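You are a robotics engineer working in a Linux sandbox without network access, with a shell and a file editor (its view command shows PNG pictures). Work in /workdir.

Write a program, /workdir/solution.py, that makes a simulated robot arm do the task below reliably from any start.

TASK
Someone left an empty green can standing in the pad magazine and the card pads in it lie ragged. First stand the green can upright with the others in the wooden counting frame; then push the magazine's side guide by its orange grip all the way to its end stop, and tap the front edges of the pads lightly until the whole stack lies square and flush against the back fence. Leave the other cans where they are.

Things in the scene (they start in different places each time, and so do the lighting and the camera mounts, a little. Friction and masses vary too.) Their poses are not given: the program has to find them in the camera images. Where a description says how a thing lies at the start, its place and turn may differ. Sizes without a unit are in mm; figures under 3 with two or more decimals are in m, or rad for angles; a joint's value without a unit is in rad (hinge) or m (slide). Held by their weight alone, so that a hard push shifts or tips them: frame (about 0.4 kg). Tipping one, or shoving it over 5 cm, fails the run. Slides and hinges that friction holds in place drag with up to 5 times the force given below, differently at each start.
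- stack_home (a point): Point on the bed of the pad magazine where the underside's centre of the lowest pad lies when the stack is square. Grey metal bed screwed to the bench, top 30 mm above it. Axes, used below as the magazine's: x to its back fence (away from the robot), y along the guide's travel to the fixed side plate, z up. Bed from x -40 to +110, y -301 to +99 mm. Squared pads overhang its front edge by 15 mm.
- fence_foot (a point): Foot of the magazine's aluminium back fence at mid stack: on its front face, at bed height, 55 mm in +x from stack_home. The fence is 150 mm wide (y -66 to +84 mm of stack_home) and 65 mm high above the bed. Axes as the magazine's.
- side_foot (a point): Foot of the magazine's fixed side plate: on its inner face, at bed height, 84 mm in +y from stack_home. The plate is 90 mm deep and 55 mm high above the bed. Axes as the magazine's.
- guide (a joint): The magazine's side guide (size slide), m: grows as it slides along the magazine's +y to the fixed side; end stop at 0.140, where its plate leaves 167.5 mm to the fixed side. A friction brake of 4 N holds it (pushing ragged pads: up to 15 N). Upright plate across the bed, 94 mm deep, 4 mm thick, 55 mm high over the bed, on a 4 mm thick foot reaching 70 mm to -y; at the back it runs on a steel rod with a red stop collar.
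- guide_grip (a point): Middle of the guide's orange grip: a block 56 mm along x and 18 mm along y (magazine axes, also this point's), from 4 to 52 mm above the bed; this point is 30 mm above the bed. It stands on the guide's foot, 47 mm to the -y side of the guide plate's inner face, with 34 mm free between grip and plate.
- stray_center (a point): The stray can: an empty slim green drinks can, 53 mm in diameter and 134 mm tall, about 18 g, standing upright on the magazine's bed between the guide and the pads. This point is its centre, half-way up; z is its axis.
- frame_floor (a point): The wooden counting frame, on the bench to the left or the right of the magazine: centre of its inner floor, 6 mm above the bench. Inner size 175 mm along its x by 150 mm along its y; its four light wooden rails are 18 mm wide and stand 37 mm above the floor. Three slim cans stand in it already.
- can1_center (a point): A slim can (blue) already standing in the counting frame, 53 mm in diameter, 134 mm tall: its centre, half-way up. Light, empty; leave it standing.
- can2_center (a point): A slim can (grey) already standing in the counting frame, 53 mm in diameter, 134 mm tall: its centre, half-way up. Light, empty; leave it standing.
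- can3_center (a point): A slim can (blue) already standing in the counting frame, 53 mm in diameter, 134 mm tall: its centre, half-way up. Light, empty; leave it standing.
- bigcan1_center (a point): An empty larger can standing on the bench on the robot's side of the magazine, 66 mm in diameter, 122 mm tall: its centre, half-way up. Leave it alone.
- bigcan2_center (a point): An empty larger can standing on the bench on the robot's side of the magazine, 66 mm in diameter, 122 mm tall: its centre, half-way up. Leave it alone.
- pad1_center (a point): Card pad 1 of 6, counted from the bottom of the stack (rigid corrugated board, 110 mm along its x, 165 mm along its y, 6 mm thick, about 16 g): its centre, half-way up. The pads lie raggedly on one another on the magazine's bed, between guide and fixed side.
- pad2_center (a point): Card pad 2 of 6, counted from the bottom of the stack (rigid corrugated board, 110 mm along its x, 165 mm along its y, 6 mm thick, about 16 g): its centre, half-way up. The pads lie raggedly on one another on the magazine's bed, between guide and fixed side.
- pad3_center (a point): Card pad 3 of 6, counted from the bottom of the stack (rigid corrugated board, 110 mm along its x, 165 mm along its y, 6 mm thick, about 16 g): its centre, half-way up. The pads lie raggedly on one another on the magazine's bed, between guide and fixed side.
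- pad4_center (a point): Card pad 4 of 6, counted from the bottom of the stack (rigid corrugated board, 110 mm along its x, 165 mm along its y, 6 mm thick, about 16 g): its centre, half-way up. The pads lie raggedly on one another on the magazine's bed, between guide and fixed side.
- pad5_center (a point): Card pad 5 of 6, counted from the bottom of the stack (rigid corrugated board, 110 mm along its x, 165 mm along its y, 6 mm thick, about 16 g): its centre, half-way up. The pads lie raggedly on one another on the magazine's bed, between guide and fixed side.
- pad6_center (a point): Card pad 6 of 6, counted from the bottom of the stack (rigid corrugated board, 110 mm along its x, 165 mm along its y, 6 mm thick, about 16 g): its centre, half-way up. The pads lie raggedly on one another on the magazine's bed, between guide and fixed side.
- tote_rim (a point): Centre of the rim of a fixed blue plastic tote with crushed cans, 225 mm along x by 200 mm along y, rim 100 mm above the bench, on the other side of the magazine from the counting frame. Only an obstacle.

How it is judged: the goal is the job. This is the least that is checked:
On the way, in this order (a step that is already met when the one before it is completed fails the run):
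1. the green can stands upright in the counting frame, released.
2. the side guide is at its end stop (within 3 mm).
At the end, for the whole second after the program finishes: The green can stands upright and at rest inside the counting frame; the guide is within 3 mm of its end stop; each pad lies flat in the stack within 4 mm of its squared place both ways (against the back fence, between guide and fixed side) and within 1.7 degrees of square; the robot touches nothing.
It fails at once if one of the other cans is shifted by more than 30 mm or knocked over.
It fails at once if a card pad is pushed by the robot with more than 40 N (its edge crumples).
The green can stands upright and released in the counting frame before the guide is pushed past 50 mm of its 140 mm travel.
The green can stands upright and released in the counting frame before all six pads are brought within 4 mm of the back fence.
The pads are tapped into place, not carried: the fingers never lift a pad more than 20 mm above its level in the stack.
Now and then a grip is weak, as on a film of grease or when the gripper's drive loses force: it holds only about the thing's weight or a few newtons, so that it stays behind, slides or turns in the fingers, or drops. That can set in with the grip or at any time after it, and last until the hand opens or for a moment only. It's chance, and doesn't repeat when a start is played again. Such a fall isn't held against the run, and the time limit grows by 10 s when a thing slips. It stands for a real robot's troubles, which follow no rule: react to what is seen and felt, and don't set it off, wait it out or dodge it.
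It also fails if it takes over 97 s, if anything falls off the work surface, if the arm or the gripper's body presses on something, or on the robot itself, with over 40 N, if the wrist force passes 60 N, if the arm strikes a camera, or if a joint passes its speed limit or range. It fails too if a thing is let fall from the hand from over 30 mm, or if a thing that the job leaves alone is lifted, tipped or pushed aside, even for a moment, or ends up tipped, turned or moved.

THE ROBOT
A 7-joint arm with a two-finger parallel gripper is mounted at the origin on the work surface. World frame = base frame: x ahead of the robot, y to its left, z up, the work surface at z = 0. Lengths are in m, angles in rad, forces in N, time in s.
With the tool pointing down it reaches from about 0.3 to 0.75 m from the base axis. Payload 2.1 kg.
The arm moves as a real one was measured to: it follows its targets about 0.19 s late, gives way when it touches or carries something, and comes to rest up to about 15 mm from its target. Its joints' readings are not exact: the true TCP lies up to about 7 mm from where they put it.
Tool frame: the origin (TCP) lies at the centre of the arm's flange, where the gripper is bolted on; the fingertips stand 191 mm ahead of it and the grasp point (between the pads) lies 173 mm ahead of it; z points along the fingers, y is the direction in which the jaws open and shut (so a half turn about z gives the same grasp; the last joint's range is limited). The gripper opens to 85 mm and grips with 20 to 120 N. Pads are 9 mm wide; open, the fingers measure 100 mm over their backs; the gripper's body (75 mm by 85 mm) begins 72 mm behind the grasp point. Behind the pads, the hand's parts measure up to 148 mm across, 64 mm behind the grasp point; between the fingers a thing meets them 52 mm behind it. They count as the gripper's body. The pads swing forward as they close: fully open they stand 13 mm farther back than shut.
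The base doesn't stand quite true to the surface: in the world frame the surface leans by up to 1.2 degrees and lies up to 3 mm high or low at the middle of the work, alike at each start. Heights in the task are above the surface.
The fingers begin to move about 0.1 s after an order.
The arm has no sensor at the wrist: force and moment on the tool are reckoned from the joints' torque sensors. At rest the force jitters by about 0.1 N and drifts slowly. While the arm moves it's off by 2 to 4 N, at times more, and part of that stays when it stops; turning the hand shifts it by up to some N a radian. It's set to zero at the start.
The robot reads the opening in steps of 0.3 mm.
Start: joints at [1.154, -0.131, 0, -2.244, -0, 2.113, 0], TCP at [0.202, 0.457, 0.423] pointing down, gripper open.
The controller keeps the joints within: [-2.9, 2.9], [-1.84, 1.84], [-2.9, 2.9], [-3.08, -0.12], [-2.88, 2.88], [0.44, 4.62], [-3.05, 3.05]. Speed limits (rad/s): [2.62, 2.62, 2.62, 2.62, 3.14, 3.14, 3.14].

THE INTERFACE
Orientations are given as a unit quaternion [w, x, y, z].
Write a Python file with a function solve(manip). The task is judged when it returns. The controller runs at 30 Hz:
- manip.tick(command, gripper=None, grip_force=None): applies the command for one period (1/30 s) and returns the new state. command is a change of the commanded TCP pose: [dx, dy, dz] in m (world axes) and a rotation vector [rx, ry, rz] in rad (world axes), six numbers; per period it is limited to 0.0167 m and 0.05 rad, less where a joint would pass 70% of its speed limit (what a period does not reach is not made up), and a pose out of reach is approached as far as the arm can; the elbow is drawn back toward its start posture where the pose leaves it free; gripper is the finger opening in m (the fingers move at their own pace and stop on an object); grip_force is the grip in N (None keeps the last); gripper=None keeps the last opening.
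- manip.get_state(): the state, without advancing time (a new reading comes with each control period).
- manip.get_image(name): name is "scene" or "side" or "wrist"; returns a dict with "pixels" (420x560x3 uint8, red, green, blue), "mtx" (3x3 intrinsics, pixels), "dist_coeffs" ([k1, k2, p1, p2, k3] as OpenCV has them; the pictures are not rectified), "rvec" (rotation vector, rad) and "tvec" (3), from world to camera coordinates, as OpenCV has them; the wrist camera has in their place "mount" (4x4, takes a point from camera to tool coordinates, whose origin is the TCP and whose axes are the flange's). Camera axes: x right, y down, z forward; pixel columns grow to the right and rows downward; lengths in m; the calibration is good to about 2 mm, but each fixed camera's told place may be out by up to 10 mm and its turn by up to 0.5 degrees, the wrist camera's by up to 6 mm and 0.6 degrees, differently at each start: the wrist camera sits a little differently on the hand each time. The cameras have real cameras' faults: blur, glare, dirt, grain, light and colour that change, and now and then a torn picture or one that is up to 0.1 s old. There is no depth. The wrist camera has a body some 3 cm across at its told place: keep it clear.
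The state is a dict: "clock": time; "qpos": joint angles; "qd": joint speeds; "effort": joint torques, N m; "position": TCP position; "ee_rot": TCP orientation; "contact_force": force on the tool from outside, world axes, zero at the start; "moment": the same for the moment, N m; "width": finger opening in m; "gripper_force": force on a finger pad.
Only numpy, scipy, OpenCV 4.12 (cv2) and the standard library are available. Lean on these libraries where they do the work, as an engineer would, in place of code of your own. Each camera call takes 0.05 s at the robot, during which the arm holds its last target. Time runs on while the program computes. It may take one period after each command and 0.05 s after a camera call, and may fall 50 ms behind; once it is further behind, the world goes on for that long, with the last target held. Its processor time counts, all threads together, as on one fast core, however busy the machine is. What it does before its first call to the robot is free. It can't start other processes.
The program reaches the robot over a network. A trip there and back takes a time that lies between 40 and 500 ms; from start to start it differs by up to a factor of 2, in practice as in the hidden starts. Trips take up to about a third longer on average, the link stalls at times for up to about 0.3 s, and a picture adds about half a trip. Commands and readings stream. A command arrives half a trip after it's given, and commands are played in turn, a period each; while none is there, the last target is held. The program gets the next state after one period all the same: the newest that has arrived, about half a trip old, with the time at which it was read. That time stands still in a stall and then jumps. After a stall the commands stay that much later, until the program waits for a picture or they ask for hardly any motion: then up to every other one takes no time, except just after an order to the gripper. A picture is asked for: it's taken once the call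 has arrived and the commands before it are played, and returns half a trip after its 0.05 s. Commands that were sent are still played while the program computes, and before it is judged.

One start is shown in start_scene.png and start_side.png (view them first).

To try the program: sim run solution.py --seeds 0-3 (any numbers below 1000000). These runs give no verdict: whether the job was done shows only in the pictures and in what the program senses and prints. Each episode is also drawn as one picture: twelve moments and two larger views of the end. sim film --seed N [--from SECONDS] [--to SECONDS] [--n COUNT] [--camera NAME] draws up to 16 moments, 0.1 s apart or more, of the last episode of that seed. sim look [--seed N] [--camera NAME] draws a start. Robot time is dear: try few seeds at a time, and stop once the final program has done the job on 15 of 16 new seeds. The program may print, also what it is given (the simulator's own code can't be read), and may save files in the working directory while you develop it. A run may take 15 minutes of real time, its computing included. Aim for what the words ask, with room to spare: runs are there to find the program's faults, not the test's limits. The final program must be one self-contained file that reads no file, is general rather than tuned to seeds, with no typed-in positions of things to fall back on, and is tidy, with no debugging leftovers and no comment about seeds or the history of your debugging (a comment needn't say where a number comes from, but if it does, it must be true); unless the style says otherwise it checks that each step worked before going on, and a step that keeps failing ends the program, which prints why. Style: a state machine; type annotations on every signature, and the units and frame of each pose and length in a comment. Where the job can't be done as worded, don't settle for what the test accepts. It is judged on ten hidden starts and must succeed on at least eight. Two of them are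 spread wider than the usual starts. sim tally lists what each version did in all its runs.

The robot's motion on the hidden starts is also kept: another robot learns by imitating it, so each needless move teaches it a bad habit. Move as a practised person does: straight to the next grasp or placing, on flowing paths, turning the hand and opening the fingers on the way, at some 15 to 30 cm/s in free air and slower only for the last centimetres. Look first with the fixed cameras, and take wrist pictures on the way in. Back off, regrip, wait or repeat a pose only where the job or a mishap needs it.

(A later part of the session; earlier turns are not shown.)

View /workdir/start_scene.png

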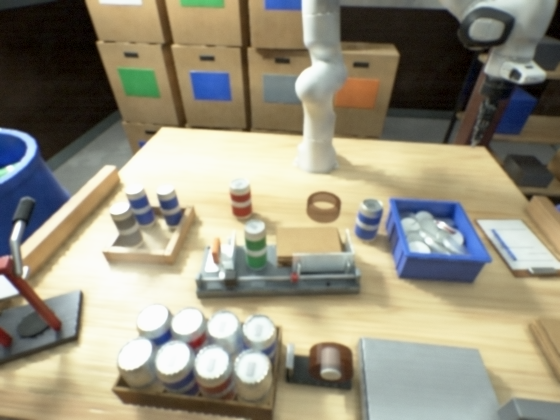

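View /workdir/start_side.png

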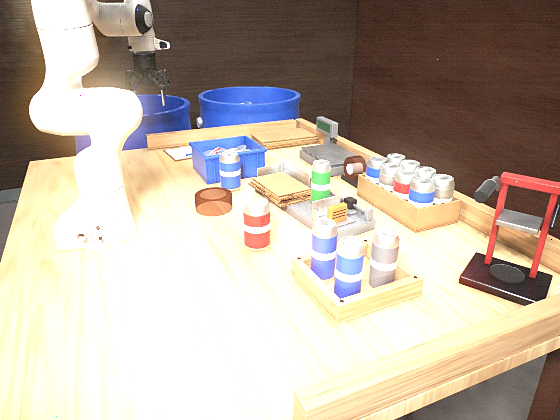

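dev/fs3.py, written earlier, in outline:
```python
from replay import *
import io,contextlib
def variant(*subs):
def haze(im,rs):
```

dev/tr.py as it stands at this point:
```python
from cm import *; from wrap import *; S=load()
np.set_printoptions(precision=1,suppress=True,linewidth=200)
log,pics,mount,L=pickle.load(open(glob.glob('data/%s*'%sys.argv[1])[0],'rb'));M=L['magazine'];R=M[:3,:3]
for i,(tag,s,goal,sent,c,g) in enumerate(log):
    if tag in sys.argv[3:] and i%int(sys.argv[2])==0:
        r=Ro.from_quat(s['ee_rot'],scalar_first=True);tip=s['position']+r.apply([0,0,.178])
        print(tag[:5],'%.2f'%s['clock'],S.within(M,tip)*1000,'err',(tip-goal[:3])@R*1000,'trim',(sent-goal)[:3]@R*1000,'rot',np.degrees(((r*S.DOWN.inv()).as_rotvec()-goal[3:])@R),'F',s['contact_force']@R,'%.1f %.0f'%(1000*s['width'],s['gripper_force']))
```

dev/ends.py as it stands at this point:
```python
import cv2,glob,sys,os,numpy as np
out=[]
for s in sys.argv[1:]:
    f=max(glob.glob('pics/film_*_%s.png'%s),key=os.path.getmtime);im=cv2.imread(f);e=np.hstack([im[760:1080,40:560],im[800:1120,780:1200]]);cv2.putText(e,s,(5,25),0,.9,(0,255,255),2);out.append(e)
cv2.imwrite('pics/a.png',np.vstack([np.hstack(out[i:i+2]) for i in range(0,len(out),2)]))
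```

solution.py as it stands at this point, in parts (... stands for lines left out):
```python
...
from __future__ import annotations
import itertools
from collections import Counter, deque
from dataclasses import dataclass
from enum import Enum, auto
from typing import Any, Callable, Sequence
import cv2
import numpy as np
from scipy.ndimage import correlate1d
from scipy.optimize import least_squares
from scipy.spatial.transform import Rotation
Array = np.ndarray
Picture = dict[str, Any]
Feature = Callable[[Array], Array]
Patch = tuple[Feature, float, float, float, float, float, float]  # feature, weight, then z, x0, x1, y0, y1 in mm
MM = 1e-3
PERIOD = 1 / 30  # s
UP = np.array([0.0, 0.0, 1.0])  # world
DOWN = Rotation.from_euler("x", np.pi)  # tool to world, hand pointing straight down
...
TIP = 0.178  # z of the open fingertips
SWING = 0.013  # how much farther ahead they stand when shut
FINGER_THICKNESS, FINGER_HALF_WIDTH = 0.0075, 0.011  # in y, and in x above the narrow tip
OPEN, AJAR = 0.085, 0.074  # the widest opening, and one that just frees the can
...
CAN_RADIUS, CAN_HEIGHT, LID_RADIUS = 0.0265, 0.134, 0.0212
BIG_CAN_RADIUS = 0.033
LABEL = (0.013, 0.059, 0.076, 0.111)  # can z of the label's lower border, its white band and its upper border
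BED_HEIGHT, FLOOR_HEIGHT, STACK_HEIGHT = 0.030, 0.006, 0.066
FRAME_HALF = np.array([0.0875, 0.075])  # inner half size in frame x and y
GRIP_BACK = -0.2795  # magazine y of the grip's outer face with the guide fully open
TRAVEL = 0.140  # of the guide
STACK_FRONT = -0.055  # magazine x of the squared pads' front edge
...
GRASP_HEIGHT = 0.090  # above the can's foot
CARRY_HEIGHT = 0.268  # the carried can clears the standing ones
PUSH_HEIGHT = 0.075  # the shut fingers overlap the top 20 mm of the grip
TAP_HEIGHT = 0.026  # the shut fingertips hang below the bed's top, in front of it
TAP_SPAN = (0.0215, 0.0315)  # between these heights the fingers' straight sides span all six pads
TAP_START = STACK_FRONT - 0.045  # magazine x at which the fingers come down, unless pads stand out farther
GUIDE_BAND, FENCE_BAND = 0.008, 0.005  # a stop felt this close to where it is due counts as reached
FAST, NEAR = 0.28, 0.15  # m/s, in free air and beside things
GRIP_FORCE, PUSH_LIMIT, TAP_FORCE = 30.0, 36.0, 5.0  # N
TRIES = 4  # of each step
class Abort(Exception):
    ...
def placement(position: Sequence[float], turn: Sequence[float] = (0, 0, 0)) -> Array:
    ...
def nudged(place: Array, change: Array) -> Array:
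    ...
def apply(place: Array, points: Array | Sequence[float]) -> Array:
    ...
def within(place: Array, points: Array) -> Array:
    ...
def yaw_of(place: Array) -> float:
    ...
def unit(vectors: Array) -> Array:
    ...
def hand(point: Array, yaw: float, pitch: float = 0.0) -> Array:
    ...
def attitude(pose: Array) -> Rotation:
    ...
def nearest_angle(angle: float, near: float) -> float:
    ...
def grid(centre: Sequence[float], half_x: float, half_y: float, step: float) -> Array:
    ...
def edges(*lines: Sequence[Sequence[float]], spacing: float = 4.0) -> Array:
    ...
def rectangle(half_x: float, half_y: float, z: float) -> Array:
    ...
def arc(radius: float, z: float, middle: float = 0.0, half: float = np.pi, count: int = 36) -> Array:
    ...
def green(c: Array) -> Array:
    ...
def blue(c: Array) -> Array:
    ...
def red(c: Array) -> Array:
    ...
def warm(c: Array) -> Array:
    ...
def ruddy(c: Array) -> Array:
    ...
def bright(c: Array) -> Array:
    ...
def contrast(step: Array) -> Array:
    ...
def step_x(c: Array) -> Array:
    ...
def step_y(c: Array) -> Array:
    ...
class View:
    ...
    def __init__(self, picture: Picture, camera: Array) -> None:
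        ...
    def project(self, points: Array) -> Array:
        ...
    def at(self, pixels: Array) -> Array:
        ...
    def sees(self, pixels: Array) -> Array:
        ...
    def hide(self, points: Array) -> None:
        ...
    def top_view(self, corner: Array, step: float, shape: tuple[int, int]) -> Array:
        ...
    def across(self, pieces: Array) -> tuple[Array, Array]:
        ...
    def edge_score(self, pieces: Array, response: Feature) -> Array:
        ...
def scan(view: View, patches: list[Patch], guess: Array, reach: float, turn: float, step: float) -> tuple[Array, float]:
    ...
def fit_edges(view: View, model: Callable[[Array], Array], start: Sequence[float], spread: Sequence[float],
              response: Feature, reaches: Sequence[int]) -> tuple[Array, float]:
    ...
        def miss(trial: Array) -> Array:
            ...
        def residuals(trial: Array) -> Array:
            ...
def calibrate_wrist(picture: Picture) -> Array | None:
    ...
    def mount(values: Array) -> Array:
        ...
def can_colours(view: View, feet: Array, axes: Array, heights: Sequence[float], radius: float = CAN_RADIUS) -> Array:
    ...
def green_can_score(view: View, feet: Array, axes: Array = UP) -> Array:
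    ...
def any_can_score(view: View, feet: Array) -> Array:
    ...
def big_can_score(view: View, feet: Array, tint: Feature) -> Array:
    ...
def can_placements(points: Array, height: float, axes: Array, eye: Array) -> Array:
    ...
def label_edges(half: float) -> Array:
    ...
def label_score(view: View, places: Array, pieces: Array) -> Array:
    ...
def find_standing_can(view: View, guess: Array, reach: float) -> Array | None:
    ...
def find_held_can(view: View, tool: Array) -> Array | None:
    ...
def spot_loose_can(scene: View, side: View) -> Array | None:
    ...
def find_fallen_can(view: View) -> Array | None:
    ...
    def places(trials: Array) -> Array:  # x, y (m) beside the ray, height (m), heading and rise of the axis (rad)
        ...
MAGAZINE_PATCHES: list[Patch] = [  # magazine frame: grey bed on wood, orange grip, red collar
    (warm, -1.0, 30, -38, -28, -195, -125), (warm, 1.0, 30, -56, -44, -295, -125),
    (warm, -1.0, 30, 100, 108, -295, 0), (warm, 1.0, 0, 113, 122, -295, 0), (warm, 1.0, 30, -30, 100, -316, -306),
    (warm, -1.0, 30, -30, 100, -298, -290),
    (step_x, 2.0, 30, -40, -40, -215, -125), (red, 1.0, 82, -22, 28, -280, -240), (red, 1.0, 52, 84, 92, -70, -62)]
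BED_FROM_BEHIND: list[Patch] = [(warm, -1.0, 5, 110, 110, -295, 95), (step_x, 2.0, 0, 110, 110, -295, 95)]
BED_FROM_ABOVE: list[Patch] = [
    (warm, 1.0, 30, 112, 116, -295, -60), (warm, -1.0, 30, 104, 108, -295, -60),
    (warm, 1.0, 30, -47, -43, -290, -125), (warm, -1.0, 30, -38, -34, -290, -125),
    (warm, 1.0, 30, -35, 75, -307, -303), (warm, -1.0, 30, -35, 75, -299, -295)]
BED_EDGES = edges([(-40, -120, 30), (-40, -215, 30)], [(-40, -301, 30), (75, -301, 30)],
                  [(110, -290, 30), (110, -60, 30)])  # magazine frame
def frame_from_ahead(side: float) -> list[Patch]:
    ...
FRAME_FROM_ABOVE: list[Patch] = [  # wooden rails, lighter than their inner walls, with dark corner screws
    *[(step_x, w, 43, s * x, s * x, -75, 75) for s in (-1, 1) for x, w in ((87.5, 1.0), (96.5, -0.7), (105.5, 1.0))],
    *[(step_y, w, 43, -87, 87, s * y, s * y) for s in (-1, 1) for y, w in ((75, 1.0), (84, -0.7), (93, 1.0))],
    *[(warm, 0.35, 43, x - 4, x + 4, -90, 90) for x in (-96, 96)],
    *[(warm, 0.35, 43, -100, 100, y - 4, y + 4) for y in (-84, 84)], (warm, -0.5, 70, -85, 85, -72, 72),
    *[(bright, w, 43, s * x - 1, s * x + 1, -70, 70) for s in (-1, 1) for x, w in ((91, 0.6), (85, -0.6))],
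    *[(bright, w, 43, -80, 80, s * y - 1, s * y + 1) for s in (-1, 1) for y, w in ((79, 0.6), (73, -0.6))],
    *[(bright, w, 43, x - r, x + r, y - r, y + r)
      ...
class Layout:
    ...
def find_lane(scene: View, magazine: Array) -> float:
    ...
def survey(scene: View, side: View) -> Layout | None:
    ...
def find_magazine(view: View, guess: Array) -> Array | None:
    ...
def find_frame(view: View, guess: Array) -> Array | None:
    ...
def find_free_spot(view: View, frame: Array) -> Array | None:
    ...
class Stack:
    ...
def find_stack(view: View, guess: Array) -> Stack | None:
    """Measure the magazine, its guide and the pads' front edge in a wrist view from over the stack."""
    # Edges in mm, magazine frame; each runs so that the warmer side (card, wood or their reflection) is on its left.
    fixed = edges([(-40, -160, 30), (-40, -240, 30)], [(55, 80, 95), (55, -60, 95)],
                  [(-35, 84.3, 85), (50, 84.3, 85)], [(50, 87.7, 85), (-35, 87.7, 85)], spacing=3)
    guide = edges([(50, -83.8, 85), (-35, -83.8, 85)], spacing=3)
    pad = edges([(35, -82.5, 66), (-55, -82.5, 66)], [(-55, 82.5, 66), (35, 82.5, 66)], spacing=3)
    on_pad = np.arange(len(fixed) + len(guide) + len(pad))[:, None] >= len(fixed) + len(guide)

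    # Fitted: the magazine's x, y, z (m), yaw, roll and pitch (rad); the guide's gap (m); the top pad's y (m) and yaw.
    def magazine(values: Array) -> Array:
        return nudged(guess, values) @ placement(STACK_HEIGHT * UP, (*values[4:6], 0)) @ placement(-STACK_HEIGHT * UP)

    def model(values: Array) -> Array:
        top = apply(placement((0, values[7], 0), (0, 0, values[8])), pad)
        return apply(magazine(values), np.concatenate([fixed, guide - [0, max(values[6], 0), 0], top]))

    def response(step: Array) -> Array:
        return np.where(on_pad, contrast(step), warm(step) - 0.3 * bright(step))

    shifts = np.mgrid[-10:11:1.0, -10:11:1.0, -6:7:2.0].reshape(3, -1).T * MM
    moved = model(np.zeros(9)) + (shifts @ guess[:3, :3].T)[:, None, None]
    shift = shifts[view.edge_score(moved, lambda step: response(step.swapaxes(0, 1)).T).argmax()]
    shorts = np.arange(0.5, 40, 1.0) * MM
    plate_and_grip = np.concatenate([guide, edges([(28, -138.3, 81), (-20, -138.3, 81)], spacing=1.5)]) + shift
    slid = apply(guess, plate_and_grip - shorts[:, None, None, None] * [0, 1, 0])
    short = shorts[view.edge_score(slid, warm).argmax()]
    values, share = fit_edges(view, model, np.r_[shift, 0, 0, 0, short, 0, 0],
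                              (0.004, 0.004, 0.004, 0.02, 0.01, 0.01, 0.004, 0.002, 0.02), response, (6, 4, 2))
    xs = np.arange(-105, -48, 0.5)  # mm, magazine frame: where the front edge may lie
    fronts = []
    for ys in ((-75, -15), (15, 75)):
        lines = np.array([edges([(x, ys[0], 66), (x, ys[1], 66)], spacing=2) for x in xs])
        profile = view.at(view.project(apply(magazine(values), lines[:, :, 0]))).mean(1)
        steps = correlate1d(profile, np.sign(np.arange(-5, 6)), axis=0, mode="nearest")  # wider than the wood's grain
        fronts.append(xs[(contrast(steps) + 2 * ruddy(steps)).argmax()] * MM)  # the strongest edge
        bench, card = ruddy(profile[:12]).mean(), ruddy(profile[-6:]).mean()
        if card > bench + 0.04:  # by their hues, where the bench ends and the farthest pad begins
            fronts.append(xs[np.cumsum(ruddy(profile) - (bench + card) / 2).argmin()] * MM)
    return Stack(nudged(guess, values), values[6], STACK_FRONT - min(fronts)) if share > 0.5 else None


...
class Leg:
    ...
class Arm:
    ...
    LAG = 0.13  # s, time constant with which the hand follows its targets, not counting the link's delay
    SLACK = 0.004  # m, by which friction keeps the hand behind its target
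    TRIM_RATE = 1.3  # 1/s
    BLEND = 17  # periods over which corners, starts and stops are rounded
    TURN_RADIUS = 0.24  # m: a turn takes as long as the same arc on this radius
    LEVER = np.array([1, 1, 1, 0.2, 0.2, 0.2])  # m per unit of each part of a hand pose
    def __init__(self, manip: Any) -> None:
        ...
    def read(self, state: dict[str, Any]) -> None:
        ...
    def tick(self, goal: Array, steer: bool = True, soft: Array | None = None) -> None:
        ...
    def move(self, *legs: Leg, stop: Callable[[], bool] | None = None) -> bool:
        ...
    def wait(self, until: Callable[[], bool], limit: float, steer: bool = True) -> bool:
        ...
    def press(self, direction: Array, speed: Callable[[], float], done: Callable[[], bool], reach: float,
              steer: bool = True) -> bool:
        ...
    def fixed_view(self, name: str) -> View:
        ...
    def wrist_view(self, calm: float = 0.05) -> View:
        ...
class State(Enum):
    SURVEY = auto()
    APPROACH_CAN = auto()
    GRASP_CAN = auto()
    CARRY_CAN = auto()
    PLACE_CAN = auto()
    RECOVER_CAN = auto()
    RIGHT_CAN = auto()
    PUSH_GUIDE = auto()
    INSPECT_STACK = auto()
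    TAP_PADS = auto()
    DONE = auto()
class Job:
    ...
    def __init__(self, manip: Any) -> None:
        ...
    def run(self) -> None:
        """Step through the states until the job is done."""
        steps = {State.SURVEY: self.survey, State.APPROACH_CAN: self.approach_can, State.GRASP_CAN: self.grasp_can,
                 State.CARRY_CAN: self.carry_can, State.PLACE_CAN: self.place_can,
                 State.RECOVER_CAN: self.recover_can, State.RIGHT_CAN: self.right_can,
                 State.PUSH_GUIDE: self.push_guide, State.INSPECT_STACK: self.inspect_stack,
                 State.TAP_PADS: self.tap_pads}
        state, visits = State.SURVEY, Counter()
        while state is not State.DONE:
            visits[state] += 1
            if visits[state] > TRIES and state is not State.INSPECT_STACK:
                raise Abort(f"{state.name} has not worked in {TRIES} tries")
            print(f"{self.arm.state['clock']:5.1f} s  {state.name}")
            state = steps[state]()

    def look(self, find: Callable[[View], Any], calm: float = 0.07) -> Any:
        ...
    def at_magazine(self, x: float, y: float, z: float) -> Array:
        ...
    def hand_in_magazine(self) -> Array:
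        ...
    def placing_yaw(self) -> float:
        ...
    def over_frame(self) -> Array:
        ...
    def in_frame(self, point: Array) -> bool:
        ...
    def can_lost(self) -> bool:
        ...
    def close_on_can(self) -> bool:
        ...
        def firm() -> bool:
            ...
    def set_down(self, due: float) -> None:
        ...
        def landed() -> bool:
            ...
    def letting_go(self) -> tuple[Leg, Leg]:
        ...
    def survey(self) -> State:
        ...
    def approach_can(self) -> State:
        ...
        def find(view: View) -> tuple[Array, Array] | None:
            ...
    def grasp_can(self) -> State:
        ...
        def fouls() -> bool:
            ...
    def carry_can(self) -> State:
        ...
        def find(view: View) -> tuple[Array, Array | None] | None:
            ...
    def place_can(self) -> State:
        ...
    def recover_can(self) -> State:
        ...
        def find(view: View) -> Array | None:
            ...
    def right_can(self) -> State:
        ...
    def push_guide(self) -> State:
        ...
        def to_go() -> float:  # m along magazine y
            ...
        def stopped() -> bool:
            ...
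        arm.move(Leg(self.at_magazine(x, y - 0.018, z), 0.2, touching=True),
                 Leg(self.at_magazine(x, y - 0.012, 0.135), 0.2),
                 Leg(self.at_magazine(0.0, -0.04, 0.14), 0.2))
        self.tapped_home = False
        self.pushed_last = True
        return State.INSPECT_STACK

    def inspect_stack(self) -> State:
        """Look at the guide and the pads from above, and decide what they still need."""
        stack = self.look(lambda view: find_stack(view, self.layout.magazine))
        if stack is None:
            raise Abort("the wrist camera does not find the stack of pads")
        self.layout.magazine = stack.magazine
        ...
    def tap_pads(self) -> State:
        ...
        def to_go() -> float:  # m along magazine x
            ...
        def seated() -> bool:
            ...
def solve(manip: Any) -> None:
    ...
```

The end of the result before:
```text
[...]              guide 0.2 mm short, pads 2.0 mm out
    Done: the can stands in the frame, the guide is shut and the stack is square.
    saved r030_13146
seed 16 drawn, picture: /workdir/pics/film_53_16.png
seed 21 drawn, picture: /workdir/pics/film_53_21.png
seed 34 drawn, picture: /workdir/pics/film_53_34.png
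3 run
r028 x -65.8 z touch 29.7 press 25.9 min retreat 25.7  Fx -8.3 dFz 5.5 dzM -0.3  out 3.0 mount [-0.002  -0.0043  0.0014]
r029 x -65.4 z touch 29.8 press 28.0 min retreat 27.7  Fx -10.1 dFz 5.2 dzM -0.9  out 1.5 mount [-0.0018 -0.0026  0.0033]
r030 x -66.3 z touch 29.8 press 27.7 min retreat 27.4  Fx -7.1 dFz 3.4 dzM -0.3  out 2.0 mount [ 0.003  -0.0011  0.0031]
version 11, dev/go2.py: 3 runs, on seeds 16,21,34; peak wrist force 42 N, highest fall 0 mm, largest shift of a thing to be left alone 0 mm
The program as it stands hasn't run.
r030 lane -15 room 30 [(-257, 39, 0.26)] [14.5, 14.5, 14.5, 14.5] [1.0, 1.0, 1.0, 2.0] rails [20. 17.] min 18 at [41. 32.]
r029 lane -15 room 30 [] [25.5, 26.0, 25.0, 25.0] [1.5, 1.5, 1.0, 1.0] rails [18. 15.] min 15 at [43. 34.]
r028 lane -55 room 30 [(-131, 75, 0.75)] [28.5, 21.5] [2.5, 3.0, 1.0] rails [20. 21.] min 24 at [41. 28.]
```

```bash
cd /workdir && python3 - <<'E'
import sys;sys.path.insert(0,'dev')
from fs3 import *
m=variant(("    xs = np.arange(-105","    view.drawn=model(values);print(round(share,2),values.round(4))\n    xs = np.arange(-105"));out=[]
for n in('r028','r029','r030'):
    log,pics,mount,L=pickle.load(open(glob.glob('data/%s*'%n)[0],'rb'))
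    for p in [p for p in pics if p[0]=='inspect_stack']:
        v=wv(p,mount)[1];m.find_stack(v,pickle.loads(p[4])['magazine']);v.pixels=np.uint8(np.clip(v.pixels*(220/np.percentile(v.pixels,97)),0,255));out.append(draw(v,v.drawn)[100:720,110:1010])
cv2.imwrite('pics/a.png',grid(out,2))
E
python3 dev/tr.py r028 4 tap_pads push_guide | cut -c1-140 | sed -n '40,$p'
```

View /workdir/pics/a.png

```text
0.92 [-0.003   0.0011 -0.002   0.0073  0.0009 -0.0028 -0.      0.0005 -0.0177]
0.99 [-0.0003  0.0007 -0.0003 -0.0014  0.0012 -0.0103  0.0001  0.0012 -0.002 ]
0.82 [-0.0045 -0.0016 -0.0003  0.0059  0.0005 -0.0076  0.      0.0005 -0.0201]
0.84 [-0.0004  0.001  -0.0009  0.0044  0.0004 -0.0089  0.0005  0.0009  0.0039]
0.88 [-0.0029 -0.002  -0.0015  0.0097 -0.     -0.002  -0.      0.0012 -0.0037]
0.92 [-0.0007  0.0004 -0.0003  0.0004  0.0006 -0.0077  0.0002  0.0015  0.0033]
push_ 19.40 [   3.  -194.8   67.9] err [  0.4 -76.4  -9.4] trim [-0.7 -0.4 -3.8] rot [-0.2  0.8 -0.4] F [ -2.1 -10.   -1.1] -0.0 6
push_ 19.53 [   2.8 -181.1   67.9] err [  0.1 -76.   -9.4] trim [-0.7 -0.4 -3.8] rot [-0.2  0.9 -0.4] F [ -2.3 -13.2  -1.1] -0.0 6
push_ 19.68 [   2.6 -166.8   67.8] err [ -0.1 -71.1  -9.4] trim [-0.7 -0.4 -3.8] rot [-0.2  1.  -0.4] F [ -2.6 -12.2  -0.7] -0.0 6
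push_ 19.78 [   2.5 -156.3   67.9] err [ -0.3 -67.3  -9.4] trim [-0.7 -0.4 -3.8] rot [-0.2  1.  -0.4] F [ -3.4 -14.8  -1.2] -0.0 8
push_ 19.93 [   2.4 -153.2   68. ] err [ -0.4 -70.8  -9.2] trim [-0.7 -0.4 -3.8] rot [-0.7  1.  -0.7] F [ -2.5 -22.8  -1.8] -0.0 11
push_ 20.07 [   2.4 -153.1   68.1] err [ -0.5 -77.3  -9.1] trim [-0.7 -0.4 -3.8] rot [-1.1  1.  -1. ] F [ -4.1 -25.4  -1.3] -0.0 12
push_ 20.19 [   2.4 -153.    68.2] err [ -0.5 -83.9  -9.1] trim [-0.7 -0.4 -3.8] rot [-1.3  1.1 -1.1] F [ -4.6 -28.7  -1.3] -0.0 13
push_ 20.33 [   2.4 -152.8   68.2] err [ -0.6 -90.4  -9. ] trim [-0.7 -0.4 -3.8] rot [-1.6  1.1 -1.3] F [ -4.9 -32.   -0.9] -0.0 15
push_ 20.45 [   2.4 -152.7   68.3] err [ -0.6 -93.5  -8.9] trim [-0.7 -0.5 -3.8] rot [-1.8  1.1 -1.4] F [ -5.5 -34.5  -0.6] -0.0 16
push_ 20.60 [   2.5 -152.6   68.4] err [ -0.5 -88.6  -8.5] trim [-0.7 -2.9 -4. ] rot [-2.1  1.1 -1.5] F [ -6.3 -37.4  -0.4] -0.0 17
push_ 20.73 [   2.5 -152.5   68.4] err [ -0.4 -72.1  -7.1] trim [-0.8 -8.4 -4.3] rot [-2.4  1.1 -1.7] F [ -7.  -41.2   0.8] -0.0 19
push_ 20.87 [   2.5 -152.5   68.5] err [ -0.2 -46.9  -5. ] trim [-0.8 -8.4 -4.2] rot [-2.6  1.1 -1.8] F [ -7.  -41.5   0.8] -0.0 19
push_ 21.01 [   2.4 -152.8   68.5] err [ -0.2 -20.7  -3. ] trim [-0.8 -8.4 -4.1] rot [-2.6  1.1 -1.8] F [ -5.7 -37.1   1.2] -0.0 17
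push_ 21.13 [   2.3 -153.4   68.4] err [-0.2  1.9 -4.3] trim [-0.8 -8.4 -3.4] rot [-2.6  1.1 -1.9] F [ -4.4 -27.1   1.5] -0.0 13
push_ 21.27 [   2.2 -154.    68.4] err [ -0.2  12.7 -17.2] trim [-0.8 -7.1 -0.9] rot [-2.4  1.1 -1.5] F [ -2.1 -15.8   0.3] -0.0 7
push_ 21.38 [   2.3 -154.6   68.2] err [ -0.1  12.1 -40.7] trim [-0.7 -4.5  0.4] rot [-1.7  1.  -1.1] F [-1.7 -4.5  0.7] -0.0 3
push_ 21.53 [   2.5 -157.1   68.2] err [  0.1   1.2 -60.7] trim [-0.7 -2.5  0.9] rot [-0.8  0.7 -0.6] F [ 0.8  2.2 -0.3] 0.0 0
push_ 21.66 [   2.8 -166.8   70.1] err [  0.3 -28.1 -67.4] trim [-0.7 -0.1 -0.2] rot [-0.6  0.5 -0.5] F [ 0.3  2.  -1. ] 0.0 0
push_ 21.81 [   6.4 -175.3   84.2] err [  3.7 -62.5 -55.1] trim [-0.9  0.9 -0.7] rot [-0.7 -0.1 -0.7] F [ 0.3  0.9 -2.6] 0.0 0
push_ 21.93 [   8.9 -172.6  105.6] err [  6.1 -86.5 -34.8] trim [-1.4  1.7 -0.1] rot [-0.6 -0.3 -0.4] F [ 0.7 -0.1 -1.7] 0.0 0
push_ 22.06 [  11.  -160.7  125.5] err [  8.  -99.3 -15.9] trim [-2.1  2.5  0.6] rot [-0.4 -0.9  0.3] F [ 0.6  0.3 -0.1] 0.0 0
push_ 22.19 [  13.3 -136.2  136.6] err [ 10.2 -90.2  -5.4] trim [-2.9  3.4  1.2] rot [-0.3 -1.3  0.7] F [ 1.  -0.3 -0.5] 0.0 0
push_ 22.33 [  13.8 -103.6  138.2] err [ 10.7 -61.7  -4. ] trim [-4.   4.7  1.3] rot [-0.2 -1.4  1.1] F [ 1.1  1.  -1.3] 0.0 0
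tap_p 23.47 [  7.4 -39.2 137.7] err [ 4.5  2.6 -4.4] trim [-5.1  5.1  1.9] rot [ 0.1 -0.8  0.8] F [ 1.1  1.1 -0.5] 0.0 0
tap_p 23.59 [  7.4 -39.2 137.7] err [ 9.   3.2 -3.2] trim [-7.9  4.   2.1] rot [ 0.1 -0.8  0.8] F [ 1.1  1.2 -0.4] 0.0 0
tap_p 23.73 [  6.7 -39.6 137.8] err [24.1  5.   1. ] trim [-10.2   0.7   2.2] rot [ 0.1 -0.6  0.6] F [ 1.8  1.  -0.5] 0.0 0
tap_p 23.86 [  3.5 -40.9 137.2] err [45.2  7.   6.7] trim [-10.6  -0.4   2.7] rot [ 0.1 -0.4  0.4] F [ 2.7  0.8 -0.3] 0.0 0
tap_p 24.00 [-11.6 -45.4 132.8] err [55.5  6.   9.1] trim [-10.7  -0.4   3.2] rot [-0.   0.4 -0.1] F [ 1.9  1.2 -0.8] 0.0 0
tap_p 24.13 [-36.1 -50.3 126.8] err [52.2  3.9 12. ] trim [-10.5  -0.2   3. ] rot [-0.2  1.6 -0.5] F [ 1.3  0.4 -1.3] 0.0 0
tap_p 24.27 [-62.6 -54.  121. ] err [35.9  1.6 20.9] trim [-9.3  0.3  1.9] rot [-0.3  2.2 -0.7] F [ 1.   2.1 -1.1] 0.0 0
tap_p 24.40 [-85.5 -56.5 113.7] err [14.6 -0.7 32.7] trim [-7.7  0.9  1.4] rot [-0.4  1.9 -0.8] F [ 0.2  1.2 -0.2] 0.0 0
tap_p 24.53 [-99.3 -57.6 102.2] err [ 0.8 -1.7 41.2] trim [-7.1  1.3  1.2] rot [-0.3  1.  -0.7] F [ 0.4  0.7 -1. ] 0.0 0
tap_p 24.67 [-105.1  -57.5   87.8] err [-5.  -1.7 45.7] trim [-6.4  1.5  0.9] rot [-0.2  0.  -0.7] F [-0.3  0.1  0.2] 0.0 0
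tap_p 24.80 [-106.5  -56.9   71.3] err [-6.4 -1.1 41.4] trim [-5.4  1.8  0.8] rot [-0.1 -0.6 -0.6] F [-0.3  1.2 -0.2] 0.0 0
tap_p 24.93 [-106.5  -56.2   53.2] err [-6.4 -0.4 26.8] trim [-4.4  1.9  0.6] rot [ 0.1 -0.7 -0.6] F [ 1.6 -0.3 -0.3] 0.0 0
tap_p 25.07 [-108.6  -56.1   36.1] err [-9.7 -0.3  9.8] trim [-3.2  1.9  0.4] rot [ 0.2 -0.3 -0.5] F [ 1.7  1.2 -1.2] 0.0 0
tap_p 25.19 [-109.8  -56.2   28.2] err [-17.   -0.4   1.9] trim [-1.   2.   1.5] rot [ 0.2  0.2 -0.5] F [ 0.3  0.9 -1.6] 0.0 0
tap_p 25.33 [-106.2  -55.9   26.3] err [-20.1  -0.1   0. ] trim [-0.1  2.1  2.9] rot [ 0.3  0.3 -0.4] F [-0.   0.7 -0.6] 0.0 0
tap_p 25.47 [-97.2 -55.4  28.5] err [-17.8   0.5   2.3] trim [0.1 2.  3.7] rot [ 0.3 -0.3 -0.4] F [ 0.2  0.6 -2.3] 0.0 0
tap_p 25.59 [-88.4 -55.   30.6] err [-15.6   0.8   4.4] trim [0.2 1.9 3.6] rot [ 0.4 -0.8 -0.4] F [0.3 0.6 0.8] 0.0 0
tap_p 25.72 [-81.3 -54.8  31.4] err [-15.2   1.    5.1] trim [0.2 1.8 3. ] rot [ 0.5 -1.2 -0.4] F [-1.2  0.9 -0.5] 0.0 0
tap_p 25.87 [-74.  -54.7  31.3] err [-12.1   1.1   5. ] trim [0.2 1.6 2.2] rot [ 0.5 -1.3 -0.5] F [-0.7  0.9 -0.3] 0.0 0
tap_p 26.00 [-68.6 -54.6  30.8] err [-10.7   1.2   4.5] trim [0.2 1.4 1.4] rot [ 0.5 -1.  -0.5] F [-1.   0.8  0.6] -0.0 1
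tap_p 26.13 [-64.9 -54.5  29.8] err [-11.1   1.3   3.5] trim [0.2 1.2 0.7] rot [ 0.5 -0.7 -0.4] F [-1.5  1.4  1.2] -0.0 1
tap_p 26.27 [-64.9 -54.4  28.1] err [-15.1   1.4   1.9] trim [0.2 1.  0.3] rot [ 0.5  0.1 -0.4] F [-4.3  2.3  2.8] -0.0 3
tap_p 26.40 [-65.1 -54.3  27.1] err [-18.2   1.5   0.8] trim [0.2 0.8 0.1] rot [ 0.5  0.6 -0.4] F [-7.   1.8  5.2] -0.0 4
tap_p 26.53 [-65.2 -54.3  26.5] err [-16.8   1.4  -0.3] trim [-0.6  0.8  0.3] rot [ 0.5  1.1 -0.4] F [-8.4  2.   6.2] -0.0 5
tap_p 26.67 [-65.4 -54.3  26.2] err [-9.3  1.2 -3.1] trim [-4.4  1.   1.6] rot [ 0.4  1.3 -0.3] F [-8.9  1.2  5.9] -0.0 5
tap_p 26.80 [-65.5 -54.3  26.2] err [ 4.   0.7 -7.8] trim [-7.4  1.   1.9] rot [ 0.4  1.4 -0.3] F [-7.8  0.8  5.3] -0.0 4
tap_p 26.93 [-66.2 -54.   26. ] err [ 15.    0.5 -17.6] trim [-6.8  0.9  2.7] rot [ 0.4  1.4 -0.3] F [ 0.1  1.7 -0.7] -0.0 0
tap_p 27.07 [-69.3 -53.1  27.7] err [ 16.4   1.3 -35.4] trim [-4.9  0.8  3.9] rot [ 0.4  1.3 -0.1] F [ 2.3  1.6 -1. ] 0.0 0
tap_p 27.19 [-74.9 -52.5  33.5] err [ 10.    1.5 -54.7] trim [-3.6  0.7  4.4] rot [0.4 1.  0.1] F [ 1.9  1.4 -0.4] 0.0 0
tap_p 27.33 [-79.6 -52.3  50.3] err [ -2.7  -1.  -58.6] trim [-2.   1.   4.3] rot [0.3 1.2 0.3] F [ 0.5  0.9 -2. ] 0.0 0
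tap_p 27.46 [-79.3 -52.3  73.6] err [-20.8  -7.7 -47. ] trim [-0.7  1.4  2.7] rot [0.3 1.1 0.3] F [ 0.8  0.2 -0.7] 0.0 0
tap_p 27.61 [-72.1 -50.3 102.7] err [-37.3 -14.5 -25.4] trim [-0.8  1.4  2. ] rot [0.3 0.2 0.5] F [-1.2  0.2 -0.3] 0.0 0
tap_p 27.73 [-58.8 -45.9 120.2] err [-46.7 -18.4 -14.5] trim [-0.8  1.5  2. ] rot [ 0.4 -0.7  0.9] F [-1.2  0.9 -0.9] 0.0 0
tap_p 27.87 [-40.5 -38.9 133. ] err [-42.7 -16.7  -6. ] trim [-0.8  1.6  1.5] rot [ 0.5 -1.4  0.9] F [ 1.2  1.4 -0.6] 0.0 0
tap_p 28.00 [-20.2 -30.4 141.5] err [-26.4  -9.7   1.3] trim [-0.4  1.8  0.3] rot [ 0.5 -1.5  0.9] F [ 0.5 -0.2  0.9] 0.0 0
```

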